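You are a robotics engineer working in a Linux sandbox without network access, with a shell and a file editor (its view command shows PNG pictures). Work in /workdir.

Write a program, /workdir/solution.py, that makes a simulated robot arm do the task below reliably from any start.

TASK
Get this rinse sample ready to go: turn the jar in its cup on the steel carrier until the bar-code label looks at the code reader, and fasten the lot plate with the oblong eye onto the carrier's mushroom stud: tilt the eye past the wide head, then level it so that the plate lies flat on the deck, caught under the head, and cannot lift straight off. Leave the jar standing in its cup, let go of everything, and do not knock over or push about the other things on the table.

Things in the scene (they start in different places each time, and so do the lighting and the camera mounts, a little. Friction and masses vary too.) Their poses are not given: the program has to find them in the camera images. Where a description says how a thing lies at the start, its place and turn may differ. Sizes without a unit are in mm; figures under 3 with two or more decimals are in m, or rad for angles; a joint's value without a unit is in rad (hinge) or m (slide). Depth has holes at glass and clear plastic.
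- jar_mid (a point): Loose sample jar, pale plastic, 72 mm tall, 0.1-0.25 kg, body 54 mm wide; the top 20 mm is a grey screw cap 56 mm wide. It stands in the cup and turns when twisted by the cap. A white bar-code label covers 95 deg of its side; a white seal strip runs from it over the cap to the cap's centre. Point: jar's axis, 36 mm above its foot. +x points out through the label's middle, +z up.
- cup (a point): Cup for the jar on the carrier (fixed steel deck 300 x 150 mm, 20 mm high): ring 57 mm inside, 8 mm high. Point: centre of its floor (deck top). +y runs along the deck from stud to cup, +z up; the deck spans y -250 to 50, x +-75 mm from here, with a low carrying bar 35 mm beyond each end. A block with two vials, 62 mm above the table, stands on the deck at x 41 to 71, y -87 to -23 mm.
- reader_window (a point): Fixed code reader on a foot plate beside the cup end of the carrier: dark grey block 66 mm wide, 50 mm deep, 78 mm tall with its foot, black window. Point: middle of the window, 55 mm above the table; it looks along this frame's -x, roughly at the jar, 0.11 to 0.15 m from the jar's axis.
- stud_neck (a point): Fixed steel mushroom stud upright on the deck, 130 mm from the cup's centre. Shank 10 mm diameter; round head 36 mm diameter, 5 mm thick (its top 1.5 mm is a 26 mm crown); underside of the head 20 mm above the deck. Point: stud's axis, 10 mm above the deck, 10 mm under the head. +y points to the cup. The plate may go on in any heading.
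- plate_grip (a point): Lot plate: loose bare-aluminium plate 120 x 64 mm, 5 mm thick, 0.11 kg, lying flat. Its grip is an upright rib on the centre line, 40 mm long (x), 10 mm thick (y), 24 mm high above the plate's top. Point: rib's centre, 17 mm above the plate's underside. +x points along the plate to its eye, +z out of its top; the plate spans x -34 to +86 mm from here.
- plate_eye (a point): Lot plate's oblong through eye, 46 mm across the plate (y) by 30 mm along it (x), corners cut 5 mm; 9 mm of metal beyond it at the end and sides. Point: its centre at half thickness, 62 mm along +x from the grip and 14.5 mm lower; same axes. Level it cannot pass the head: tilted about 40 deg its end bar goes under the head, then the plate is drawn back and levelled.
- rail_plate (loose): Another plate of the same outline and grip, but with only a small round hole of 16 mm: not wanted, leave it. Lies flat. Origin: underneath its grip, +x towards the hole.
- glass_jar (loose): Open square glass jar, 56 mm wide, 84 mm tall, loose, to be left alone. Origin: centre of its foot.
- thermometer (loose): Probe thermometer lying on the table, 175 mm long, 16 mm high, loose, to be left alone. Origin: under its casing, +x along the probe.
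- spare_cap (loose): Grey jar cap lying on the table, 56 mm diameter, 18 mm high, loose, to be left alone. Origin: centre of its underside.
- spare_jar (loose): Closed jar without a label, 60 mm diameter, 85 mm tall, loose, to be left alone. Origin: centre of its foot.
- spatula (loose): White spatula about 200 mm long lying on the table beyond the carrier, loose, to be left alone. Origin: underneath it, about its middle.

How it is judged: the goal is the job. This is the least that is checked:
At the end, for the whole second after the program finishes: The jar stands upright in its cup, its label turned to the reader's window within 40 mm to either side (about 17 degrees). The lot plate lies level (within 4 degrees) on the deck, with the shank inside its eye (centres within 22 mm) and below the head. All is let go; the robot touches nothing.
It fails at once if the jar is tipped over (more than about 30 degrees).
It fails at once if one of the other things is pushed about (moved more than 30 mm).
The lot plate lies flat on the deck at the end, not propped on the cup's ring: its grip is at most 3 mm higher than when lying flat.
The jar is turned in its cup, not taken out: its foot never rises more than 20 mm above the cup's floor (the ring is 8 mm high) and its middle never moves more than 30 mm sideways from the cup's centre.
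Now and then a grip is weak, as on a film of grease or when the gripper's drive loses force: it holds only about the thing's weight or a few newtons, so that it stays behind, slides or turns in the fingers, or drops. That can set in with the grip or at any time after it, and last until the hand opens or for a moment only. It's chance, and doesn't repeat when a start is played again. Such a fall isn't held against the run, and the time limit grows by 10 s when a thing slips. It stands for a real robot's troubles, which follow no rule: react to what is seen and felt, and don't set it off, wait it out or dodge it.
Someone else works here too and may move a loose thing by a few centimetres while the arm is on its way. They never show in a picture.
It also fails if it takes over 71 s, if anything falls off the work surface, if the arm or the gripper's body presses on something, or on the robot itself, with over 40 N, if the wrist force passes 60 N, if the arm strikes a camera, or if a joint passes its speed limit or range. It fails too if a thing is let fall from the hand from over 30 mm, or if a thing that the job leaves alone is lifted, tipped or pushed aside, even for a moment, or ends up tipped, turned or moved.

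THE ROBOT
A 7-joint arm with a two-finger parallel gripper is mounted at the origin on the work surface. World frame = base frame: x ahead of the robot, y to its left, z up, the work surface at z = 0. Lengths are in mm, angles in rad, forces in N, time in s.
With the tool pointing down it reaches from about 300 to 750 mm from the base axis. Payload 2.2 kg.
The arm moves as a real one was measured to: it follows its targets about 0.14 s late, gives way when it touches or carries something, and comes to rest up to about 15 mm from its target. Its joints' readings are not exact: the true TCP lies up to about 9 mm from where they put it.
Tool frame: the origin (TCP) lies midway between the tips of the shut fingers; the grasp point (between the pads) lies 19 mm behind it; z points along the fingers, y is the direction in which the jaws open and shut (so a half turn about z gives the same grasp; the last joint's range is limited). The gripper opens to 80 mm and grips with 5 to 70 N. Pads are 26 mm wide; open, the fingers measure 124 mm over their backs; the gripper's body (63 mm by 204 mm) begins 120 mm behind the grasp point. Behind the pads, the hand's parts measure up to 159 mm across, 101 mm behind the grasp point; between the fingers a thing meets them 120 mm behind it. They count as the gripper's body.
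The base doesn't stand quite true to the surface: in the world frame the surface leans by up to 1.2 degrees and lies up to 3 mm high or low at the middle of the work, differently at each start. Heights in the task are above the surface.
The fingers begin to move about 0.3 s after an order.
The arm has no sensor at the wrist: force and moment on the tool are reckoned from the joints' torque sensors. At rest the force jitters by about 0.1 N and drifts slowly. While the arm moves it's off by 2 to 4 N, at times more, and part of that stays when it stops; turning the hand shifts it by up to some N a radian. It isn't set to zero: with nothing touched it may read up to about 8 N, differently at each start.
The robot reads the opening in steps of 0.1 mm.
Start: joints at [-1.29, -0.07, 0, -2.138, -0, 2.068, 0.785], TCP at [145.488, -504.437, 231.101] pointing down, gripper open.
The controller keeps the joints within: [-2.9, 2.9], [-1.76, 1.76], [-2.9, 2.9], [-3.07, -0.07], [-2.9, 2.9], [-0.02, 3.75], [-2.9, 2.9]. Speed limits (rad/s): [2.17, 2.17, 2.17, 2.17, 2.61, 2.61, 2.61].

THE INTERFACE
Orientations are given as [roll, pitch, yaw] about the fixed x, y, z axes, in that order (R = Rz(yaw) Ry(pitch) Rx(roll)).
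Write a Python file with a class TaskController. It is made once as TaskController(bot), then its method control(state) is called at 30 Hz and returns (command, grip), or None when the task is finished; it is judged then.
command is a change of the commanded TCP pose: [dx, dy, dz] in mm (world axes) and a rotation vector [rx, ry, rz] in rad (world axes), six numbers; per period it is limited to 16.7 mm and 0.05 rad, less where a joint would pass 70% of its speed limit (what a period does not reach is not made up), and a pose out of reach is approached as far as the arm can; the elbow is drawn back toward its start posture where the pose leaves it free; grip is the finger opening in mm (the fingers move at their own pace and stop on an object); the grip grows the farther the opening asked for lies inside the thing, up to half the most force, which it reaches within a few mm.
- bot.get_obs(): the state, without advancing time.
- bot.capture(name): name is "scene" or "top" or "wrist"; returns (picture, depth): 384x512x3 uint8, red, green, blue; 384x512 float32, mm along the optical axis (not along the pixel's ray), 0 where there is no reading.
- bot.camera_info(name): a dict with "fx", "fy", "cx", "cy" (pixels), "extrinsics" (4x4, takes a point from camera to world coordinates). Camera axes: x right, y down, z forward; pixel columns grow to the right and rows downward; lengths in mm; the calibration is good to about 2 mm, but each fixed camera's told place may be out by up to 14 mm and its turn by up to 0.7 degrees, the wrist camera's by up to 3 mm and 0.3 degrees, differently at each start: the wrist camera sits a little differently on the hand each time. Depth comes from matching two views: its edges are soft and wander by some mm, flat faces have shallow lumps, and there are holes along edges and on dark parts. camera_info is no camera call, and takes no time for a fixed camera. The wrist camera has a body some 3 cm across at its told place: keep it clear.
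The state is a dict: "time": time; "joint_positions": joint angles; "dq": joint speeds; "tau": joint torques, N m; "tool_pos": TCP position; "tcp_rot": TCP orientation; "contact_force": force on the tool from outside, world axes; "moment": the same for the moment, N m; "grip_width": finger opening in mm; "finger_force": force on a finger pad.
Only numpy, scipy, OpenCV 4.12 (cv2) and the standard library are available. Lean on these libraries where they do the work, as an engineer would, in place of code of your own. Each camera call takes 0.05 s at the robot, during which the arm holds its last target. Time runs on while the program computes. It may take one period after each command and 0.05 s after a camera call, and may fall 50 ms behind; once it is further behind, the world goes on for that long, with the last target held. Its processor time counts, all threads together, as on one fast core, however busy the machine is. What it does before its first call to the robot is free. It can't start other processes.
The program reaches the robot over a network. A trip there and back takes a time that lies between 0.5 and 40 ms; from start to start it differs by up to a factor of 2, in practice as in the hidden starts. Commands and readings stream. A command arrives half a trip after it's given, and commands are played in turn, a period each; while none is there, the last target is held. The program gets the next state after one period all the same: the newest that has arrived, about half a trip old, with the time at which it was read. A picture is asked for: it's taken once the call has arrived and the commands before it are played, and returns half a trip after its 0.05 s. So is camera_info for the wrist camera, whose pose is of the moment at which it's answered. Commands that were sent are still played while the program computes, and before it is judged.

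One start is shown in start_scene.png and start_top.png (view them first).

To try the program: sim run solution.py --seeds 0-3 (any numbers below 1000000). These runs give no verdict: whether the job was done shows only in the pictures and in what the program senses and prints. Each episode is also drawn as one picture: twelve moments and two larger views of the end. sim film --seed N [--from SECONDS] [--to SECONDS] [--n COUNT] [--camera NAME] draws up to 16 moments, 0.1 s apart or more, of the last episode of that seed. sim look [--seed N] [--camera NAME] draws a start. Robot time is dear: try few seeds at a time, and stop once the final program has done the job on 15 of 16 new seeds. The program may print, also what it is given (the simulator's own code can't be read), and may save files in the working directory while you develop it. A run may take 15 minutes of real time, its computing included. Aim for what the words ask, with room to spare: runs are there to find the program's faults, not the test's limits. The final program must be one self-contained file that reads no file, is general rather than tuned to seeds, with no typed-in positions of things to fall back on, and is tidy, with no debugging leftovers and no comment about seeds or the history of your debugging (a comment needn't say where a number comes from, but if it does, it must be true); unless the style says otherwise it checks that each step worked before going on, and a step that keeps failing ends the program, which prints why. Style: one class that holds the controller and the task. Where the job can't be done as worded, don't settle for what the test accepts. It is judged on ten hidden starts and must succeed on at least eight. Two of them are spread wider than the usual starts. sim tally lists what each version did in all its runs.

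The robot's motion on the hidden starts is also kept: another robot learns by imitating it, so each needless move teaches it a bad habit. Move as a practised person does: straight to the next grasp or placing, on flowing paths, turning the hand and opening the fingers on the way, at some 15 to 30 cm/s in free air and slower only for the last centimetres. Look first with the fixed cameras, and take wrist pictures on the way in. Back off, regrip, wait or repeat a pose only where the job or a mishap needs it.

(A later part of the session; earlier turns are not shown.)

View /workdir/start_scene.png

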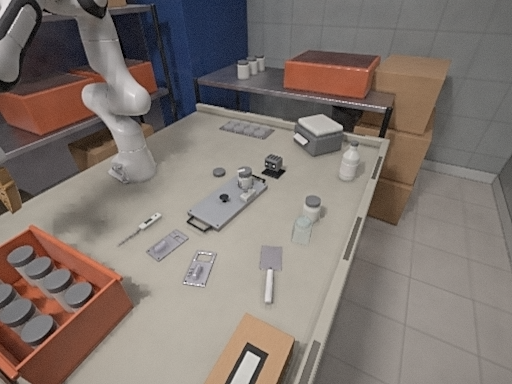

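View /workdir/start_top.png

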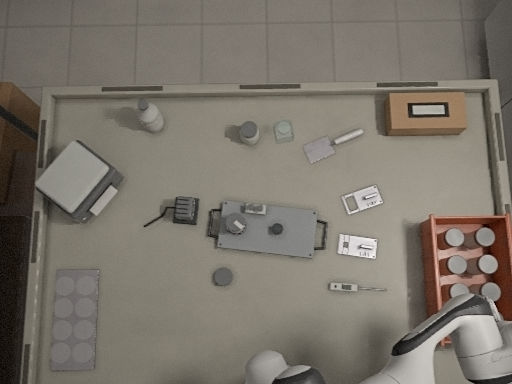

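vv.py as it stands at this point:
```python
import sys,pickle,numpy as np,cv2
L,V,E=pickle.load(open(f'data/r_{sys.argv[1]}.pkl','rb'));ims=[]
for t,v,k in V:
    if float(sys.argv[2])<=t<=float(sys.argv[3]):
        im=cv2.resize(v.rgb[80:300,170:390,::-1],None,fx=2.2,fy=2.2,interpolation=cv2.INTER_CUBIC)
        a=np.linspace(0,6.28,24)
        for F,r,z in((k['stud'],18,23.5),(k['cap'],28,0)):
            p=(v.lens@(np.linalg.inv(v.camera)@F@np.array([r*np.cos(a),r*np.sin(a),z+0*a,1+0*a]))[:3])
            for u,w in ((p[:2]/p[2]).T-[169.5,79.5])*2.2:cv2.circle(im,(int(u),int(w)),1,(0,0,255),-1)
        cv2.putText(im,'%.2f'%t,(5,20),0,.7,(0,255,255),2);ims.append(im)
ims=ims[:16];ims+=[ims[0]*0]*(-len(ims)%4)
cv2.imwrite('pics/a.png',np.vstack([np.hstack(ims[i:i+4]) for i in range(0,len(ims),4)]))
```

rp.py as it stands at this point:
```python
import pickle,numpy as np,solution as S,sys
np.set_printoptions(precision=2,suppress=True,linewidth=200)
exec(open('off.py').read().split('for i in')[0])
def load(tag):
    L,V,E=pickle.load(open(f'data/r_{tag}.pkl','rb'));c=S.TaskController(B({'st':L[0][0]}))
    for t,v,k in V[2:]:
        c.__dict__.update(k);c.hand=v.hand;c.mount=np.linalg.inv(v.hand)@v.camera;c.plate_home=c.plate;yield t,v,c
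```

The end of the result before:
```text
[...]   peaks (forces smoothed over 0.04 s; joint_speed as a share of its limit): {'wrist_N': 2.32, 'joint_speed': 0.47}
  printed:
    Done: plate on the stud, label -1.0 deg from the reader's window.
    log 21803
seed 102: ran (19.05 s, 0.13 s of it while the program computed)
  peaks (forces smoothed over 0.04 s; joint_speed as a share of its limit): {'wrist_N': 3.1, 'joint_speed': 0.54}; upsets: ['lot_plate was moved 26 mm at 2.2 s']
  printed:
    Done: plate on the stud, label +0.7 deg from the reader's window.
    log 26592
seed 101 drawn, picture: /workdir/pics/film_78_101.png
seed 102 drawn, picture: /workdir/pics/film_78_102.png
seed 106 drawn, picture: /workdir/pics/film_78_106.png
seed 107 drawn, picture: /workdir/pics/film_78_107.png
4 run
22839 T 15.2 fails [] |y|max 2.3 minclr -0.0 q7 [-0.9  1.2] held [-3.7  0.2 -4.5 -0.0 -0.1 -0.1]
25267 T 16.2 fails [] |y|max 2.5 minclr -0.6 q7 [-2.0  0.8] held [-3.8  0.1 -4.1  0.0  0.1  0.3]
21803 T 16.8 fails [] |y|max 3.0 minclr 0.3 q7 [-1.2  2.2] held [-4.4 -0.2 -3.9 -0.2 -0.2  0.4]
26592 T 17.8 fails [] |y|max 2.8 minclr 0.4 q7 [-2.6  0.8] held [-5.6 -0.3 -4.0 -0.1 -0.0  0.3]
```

```bash
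cd /workdir; ls data/start_* | sed -n '19p;22,24p'; ls -tr --full-time data/start_* | awk '{print NR+99,$7,$9}'
```

```text
data/start_252.677.pkl
data/start_258.813.pkl
data/start_265.929.pkl
data/start_268.051.pkl
100 07:13:02.905809704 data/start_265.929.pkl
101 07:13:02.905809704 data/start_218.035.pkl
102 07:13:02.989809700 data/start_268.051.pkl
103 07:13:03.005809699 data/start_224.462.pkl
104 07:13:09.937809388 data/start_246.812.pkl
105 07:13:10.001809385 data/start_228.397.pkl
106 07:13:10.021809384 data/start_258.813.pkl
107 07:13:10.021809384 data/start_252.677.pkl
108 07:13:17.249809060 data/start_229.772.pkl
109 07:13:17.249809060 data/start_204.730.pkl
110 07:13:17.277809058 data/start_252.996.pkl
111 07:13:17.277809058 data/start_227.639.pkl
112 07:13:24.349808741 data/start_228.893.pkl
113 07:13:24.369808740 data/start_221.295.pkl
114 07:13:24.389808739 data/start_244.969.pkl
115 07:13:24.409808738 data/start_255.595.pkl
116 07:13:31.369041017 data/start_248.516.pkl
117 07:13:31.373808425 data/start_221.061.pkl
118 07:13:31.381808425 data/start_230.493.pkl
119 07:13:31.385808425 data/start_250.579.pkl
120 07:13:38.057808125 data/start_250.536.pkl
121 07:13:38.381808111 data/start_240.576.pkl
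122 07:13:38.417808109 data/start_252.022.pkl
123 07:13:38.441808108 data/start_242.295.pkl
```

```bash
cd /workdir; sim run solution.py --seeds 104,105 | grep -v drawn; sim run solution.py --seeds 200-207 | tee f1.txt | grep -v drawn
```

```text
seed 104: ran (18.12 s, 0.14 s of it while the program computed)
  peaks (forces smoothed over 0.04 s; joint_speed as a share of its limit): {'wrist_N': 3.43, 'joint_speed': 0.5}
  printed:
    Done: plate on the stud, label -0.8 deg from the reader's window.
seed 105: ran (17.97 s, 0.15 s of it while the program computed)
  peaks (forces smoothed over 0.04 s; joint_speed as a share of its limit): {'wrist_N': 4.03, 'joint_speed': 0.48}; upsets: ['lot_plate was moved 29 mm at 2.2 s']
  printed:
    Done: plate on the stud, label +2.2 deg from the reader's window.
2 run
seed 200: ran (17.25 s, 0.14 s of it while the program computed)
  peaks (forces smoothed over 0.04 s; joint_speed as a share of its limit): {'wrist_N': 2.8, 'joint_speed': 0.47}
  printed:
    Done: plate on the stud, label -0.4 deg from the reader's window.
seed 201: ran (18.63 s, 0.14 s of it while the program computed)
  peaks (forces smoothed over 0.04 s; joint_speed as a share of its limit): {'wrist_N': 3.91, 'joint_speed': 0.5}
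  printed:
    Done: plate on the stud, label +0.5 deg from the reader's window.
seed 202: ran (17.27 s, 0.15 s of it while the program computed)
  peaks (forces smoothed over 0.04 s; joint_speed as a share of its limit): {'wrist_N': 3.27, 'joint_speed': 0.5}
  printed:
    Done: plate on the stud, label -1.3 deg from the reader's window.
seed 203: ran (18.62 s, 0.22 s of it while the program computed)
  peaks (forces smoothed over 0.04 s; joint_speed as a share of its limit): {'wrist_N': 3.01, 'joint_speed': 0.47}; upsets: ['lot_plate was moved 23 mm at 2.5 s']
  printed:
    Done: plate on the stud, label -0.1 deg from the reader's window.
seed 204: ran (17.51 s, 0.23 s of it while the program computed)
  peaks (forces smoothed over 0.04 s; joint_speed as a share of its limit): {'wrist_N': 4.43, 'joint_speed': 0.49}
  printed:
    Done: plate on the stud, label +0.1 deg from the reader's window.
seed 205: ran (17.66 s, 0.2 s of it while the program computed)
  peaks (forces smoothed over 0.04 s; joint_speed as a share of its limit): {'wrist_N': 3.32, 'joint_speed': 0.52}; upsets: ['lot_plate was moved 21 mm at 2.4 s']
  printed:
    Done: plate on the stud, label -0.3 deg from the reader's window.
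seed 206: ran (16.62 s, 0.13 s of it while the program computed)
  peaks (forces smoothed over 0.04 s; joint_speed as a share of its limit): {'wrist_N': 2.55, 'joint_speed': 0.48}; upsets: ['lot_plate was moved 22 mm at 2.2 s']
  printed:
    Done: plate on the stud, label -1.6 deg from the reader's window.
seed 207: ran (17.44 s, 0.15 s of it while the program computed)
  peaks (forces smoothed over 0.04 s; joint_speed as a share of its limit): {'wrist_N': 3.77, 'joint_speed': 0.49}; upsets: ['lot_plate was moved 16 mm at 1.7 s']
  printed:
    Done: plate on the stud, label -0.4 deg from the reader's window.
8 run
```

```bash
cd /workdir; sim run solution.py --seeds 208-215 | tee f2.txt | grep -v drawn; python3 - <<'E'
import cv2,numpy as np,re
F=re.findall(r'/workdir/pics/\S+png',open('f1.txt').read()+open('f2.txt').read());ims=[]
for f in F:
    im=cv2.resize(cv2.imread(f)[675:,:600],(500,375));cv2.putText(im,f[-7:-4],(440,25),0,.8,(0,255,255),2);ims.append(im)
cv2.imwrite('pics/a.png',np.vstack([np.hstack(ims[i:i+4]) for i in range(0,16,4)]))
E
sim tally
```

View /workdir/pics/a.png

```text
seed 208: ran (16.68 s, 0.15 s of it while the program computed)
  peaks (forces smoothed over 0.04 s; joint_speed as a share of its limit): {'wrist_N': 3.57, 'joint_speed': 0.48}
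  printed:
    Done: plate on the stud, label -1.1 deg from the reader's window.
seed 209: ran (18.05 s, 0.15 s of it while the program computed)
  peaks (forces smoothed over 0.04 s; joint_speed as a share of its limit): {'wrist_N': 5.45, 'joint_speed': 0.49}
  printed:
    Done: plate on the stud, label -0.6 deg from the reader's window.
seed 210: ran (17.97 s, 0.16 s of it while the program computed)
  peaks (forces smoothed over 0.04 s; joint_speed as a share of its limit): {'wrist_N': 3.44, 'joint_speed': 0.49}; upsets: ['lot_plate was moved 23 mm at 1.6 s']
  printed:
    Done: plate on the stud, label -0.7 deg from the reader's window.
seed 211: ran (17.72 s, 0.16 s of it while the program computed)
  peaks (forces smoothed over 0.04 s; joint_speed as a share of its limit): {'wrist_N': 3.04, 'joint_speed': 0.47}; upsets: ['lot_plate was moved 22 mm at 2.1 s']
  printed:
    Done: plate on the stud, label -0.3 deg from the reader's window.
seed 212: ran (18.33 s, 0.15 s of it while the program computed)
  peaks (forces smoothed over 0.04 s; joint_speed as a share of its limit): {'wrist_N': 3.14, 'joint_speed': 0.49}
  printed:
    Done: plate on the stud, label -1.8 deg from the reader's window.
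seed 213: ran (17.13 s, 0.15 s of it while the program computed)
  peaks (forces smoothed over 0.04 s; joint_speed as a share of its limit): {'wrist_N': 3.23, 'joint_speed': 0.51}
  printed:
    Done: plate on the stud, label -0.1 deg from the reader's window.
seed 214: ran (16.06 s, 0.26 s of it while the program computed)
  peaks (forces smoothed over 0.04 s; joint_speed as a share of its limit): {'wrist_N': 2.51, 'joint_speed': 0.5}; upsets: ['lot_plate was moved 24 mm at 2.0 s']
  printed:
    Done: plate on the stud, label +1.9 deg from the reader's window.
seed 215: ran (18.1 s, 0.18 s of it while the program computed)
  peaks (forces smoothed over 0.04 s; joint_speed as a share of its limit): {'wrist_N': 3.2, 'joint_speed': 0.48}; upsets: ['lot_plate was moved 25 mm at 2.0 s']
  printed:
    Done: plate on the stud, label +0.1 deg from the reader's window.
8 run
versions 1-4: 36 runs
version 5, dev.py: 1 runs, on seeds 0; peak wrist force 5 N, highest fall 0 mm, largest shift of a thing to be left alone 0 mm
version 6, dev.py: 4 runs, on seeds 1-4; peak wrist force 0 N, highest fall 0 mm, largest shift of a thing to be left alone 0 mm
version 7, dev.py: 4 runs, on seeds 1-4; peak wrist force 41 N, highest fall 1 mm, largest shift of a thing to be left alone 7 mm
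version 8, dev.py: 4 runs, on seeds 1-4; peak wrist force 4 N, highest fall 0 mm, largest shift of a thing to be left alone 0 mm
version 9, dev.py: 6 runs, on seeds 5-10; peak wrist force 4 N, highest fall 7 mm, largest shift of a thing to be left alone 267 mm
version 10, dev.py: 4 runs, on seeds 7,10-12; peak wrist force 15 N, highest fall 0 mm, largest shift of a thing to be left alone 0 mm
version 11, dev.py: 2 runs, on seeds 10-11; peak wrist force 4 N, highest fall 0 mm, largest shift of a thing to be left alone 0 mm
version 12, forced_slip.py: 5 runs, on seeds 0-4; peak wrist force 5 N, highest fall 0 mm, largest shift of a thing to be left alone 0 mm
version 13, forced_slip.py: 5 runs, on seeds 0-4; peak wrist force 5 N, highest fall 49 mm, largest shift of a thing to be left alone 0 mm
version 14, forced_slip.py: 3 runs, on seeds 0-2; peak wrist force 20 N, highest fall 0 mm, largest shift of a thing to be left alone 0 mm
version 15, dev.py: 4 runs, on seeds 101-102,106-107; peak wrist force 4 N, highest fall 0 mm, largest shift of a thing to be left alone 0 mm
version 16, solution.py as it stands: 18 runs, on seeds 104-105,200-215; peak wrist force 6 N, highest fall 0 mm, largest shift of a thing to be left alone 0 mm
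```

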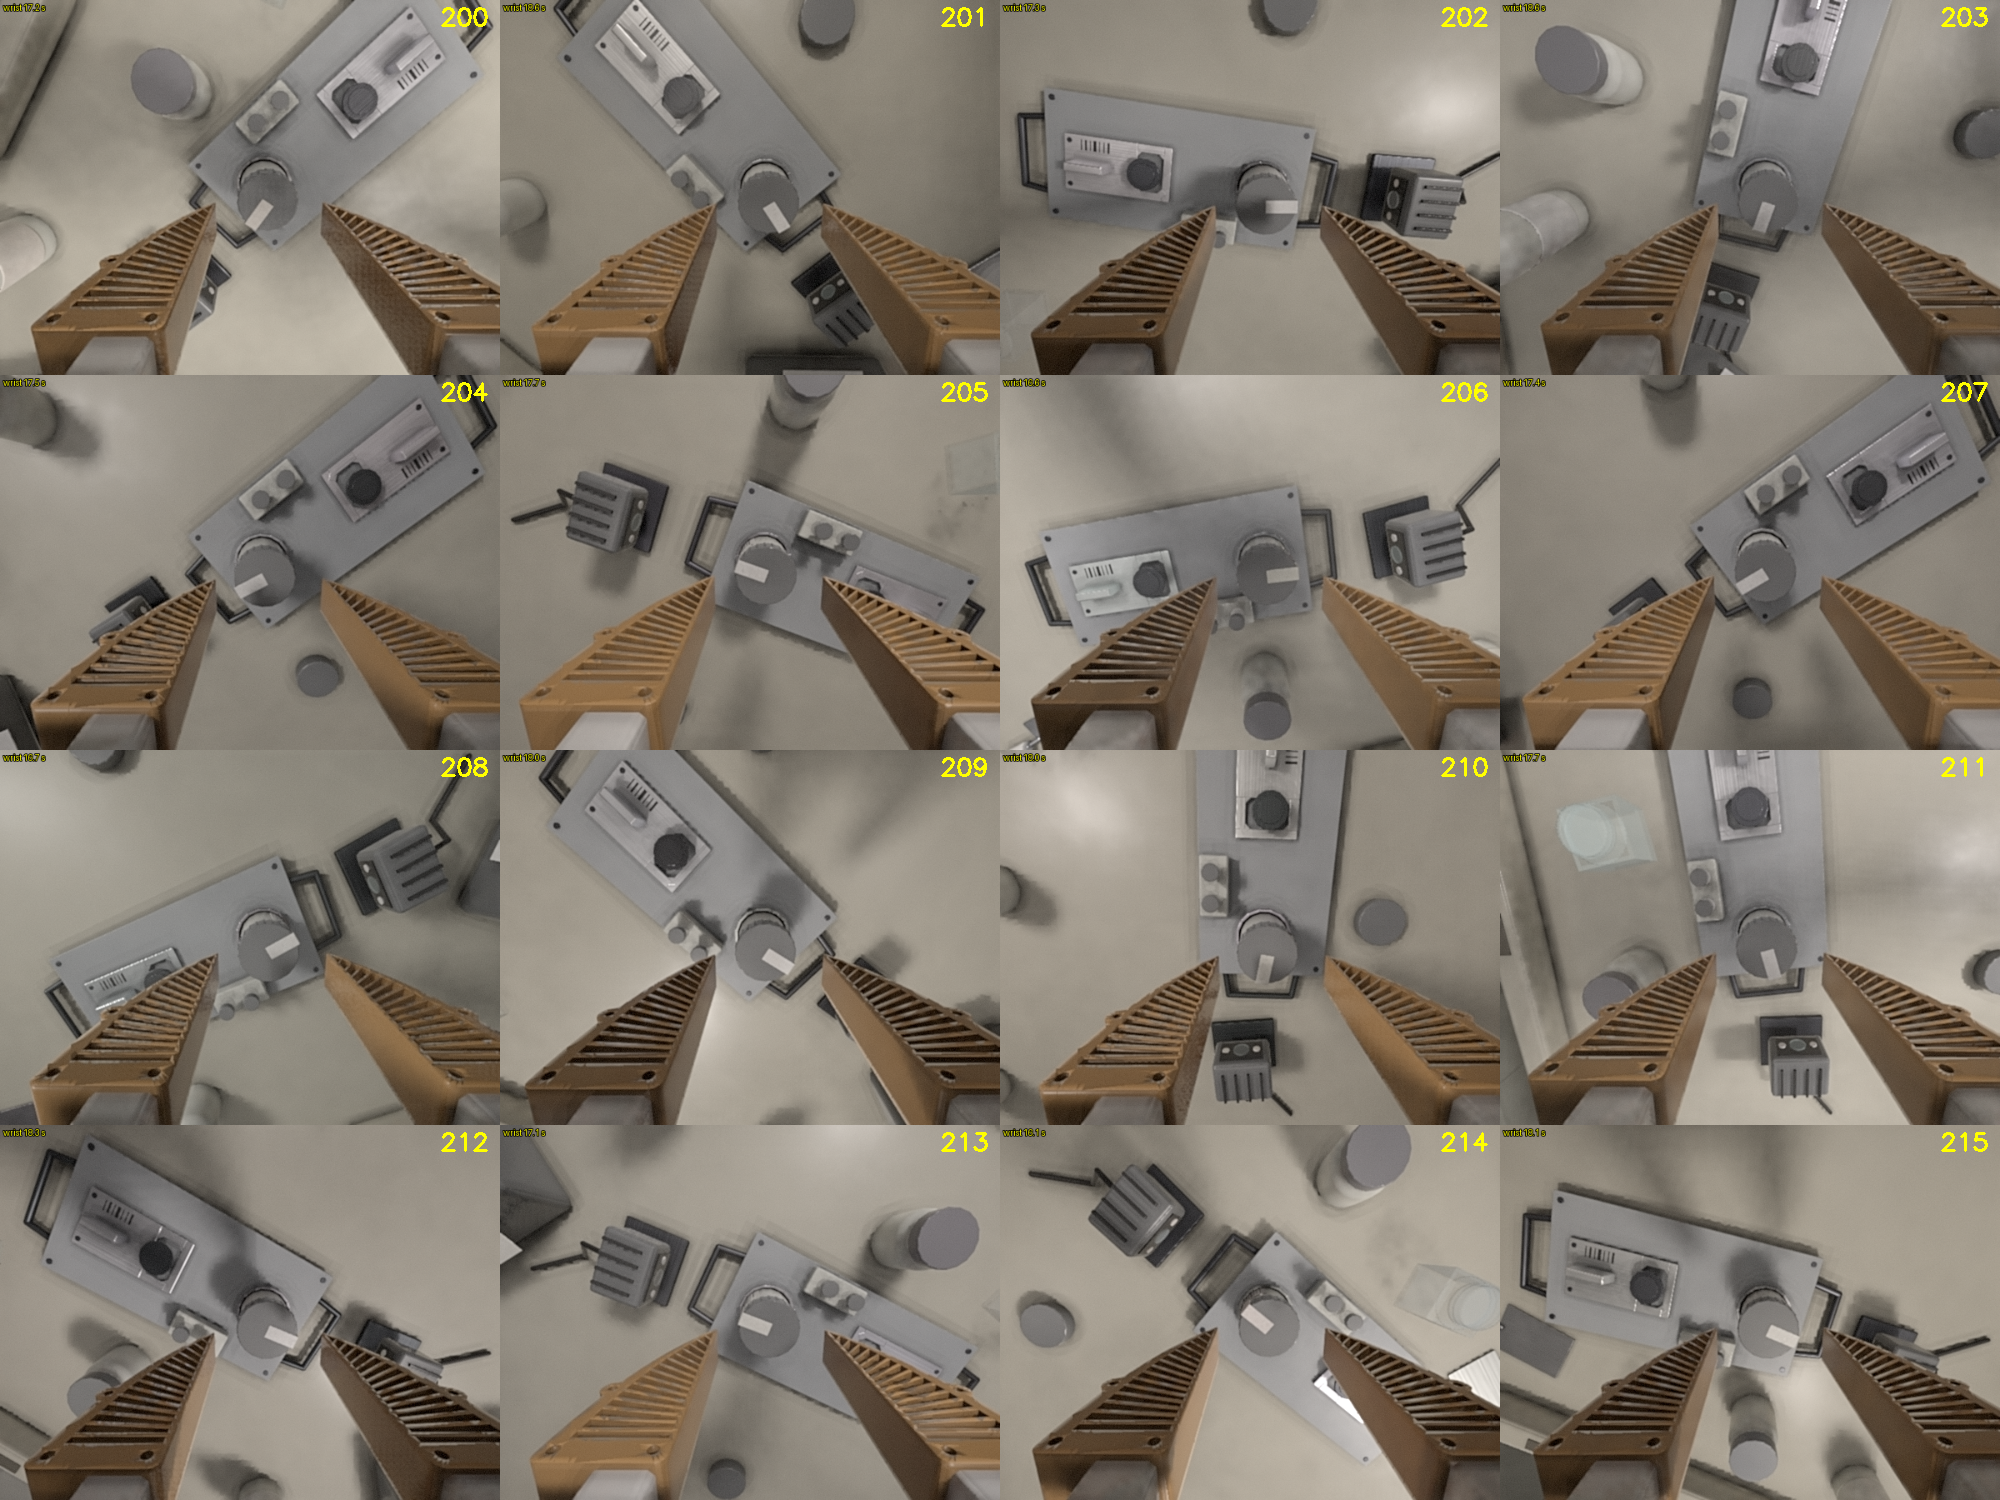

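```bash
cd /workdir; python3 - <<'E'
import cv2,numpy as np,pickle
ims=[]
for s,tag in zip(range(5,11),(23845,24943,19732,24544,27603,25346)):
    a=pickle.load(open(f'data/r_{tag}.pkl','rb'))[1][0][1].rgb[...,::-1].copy();cv2.putText(a,str(s),(10,30),0,1,(0,255,255),2)
    ims.append(np.hstack([a,cv2.resize(cv2.imread(f'pics/film_31_{s}.png')[675:,600:],(512,384))]))
cv2.imwrite('pics/a.png',np.vstack([np.hstack(ims[i:i+2]) for i in(0,2,4)]))
E
```

View /workdir/pics/a.png

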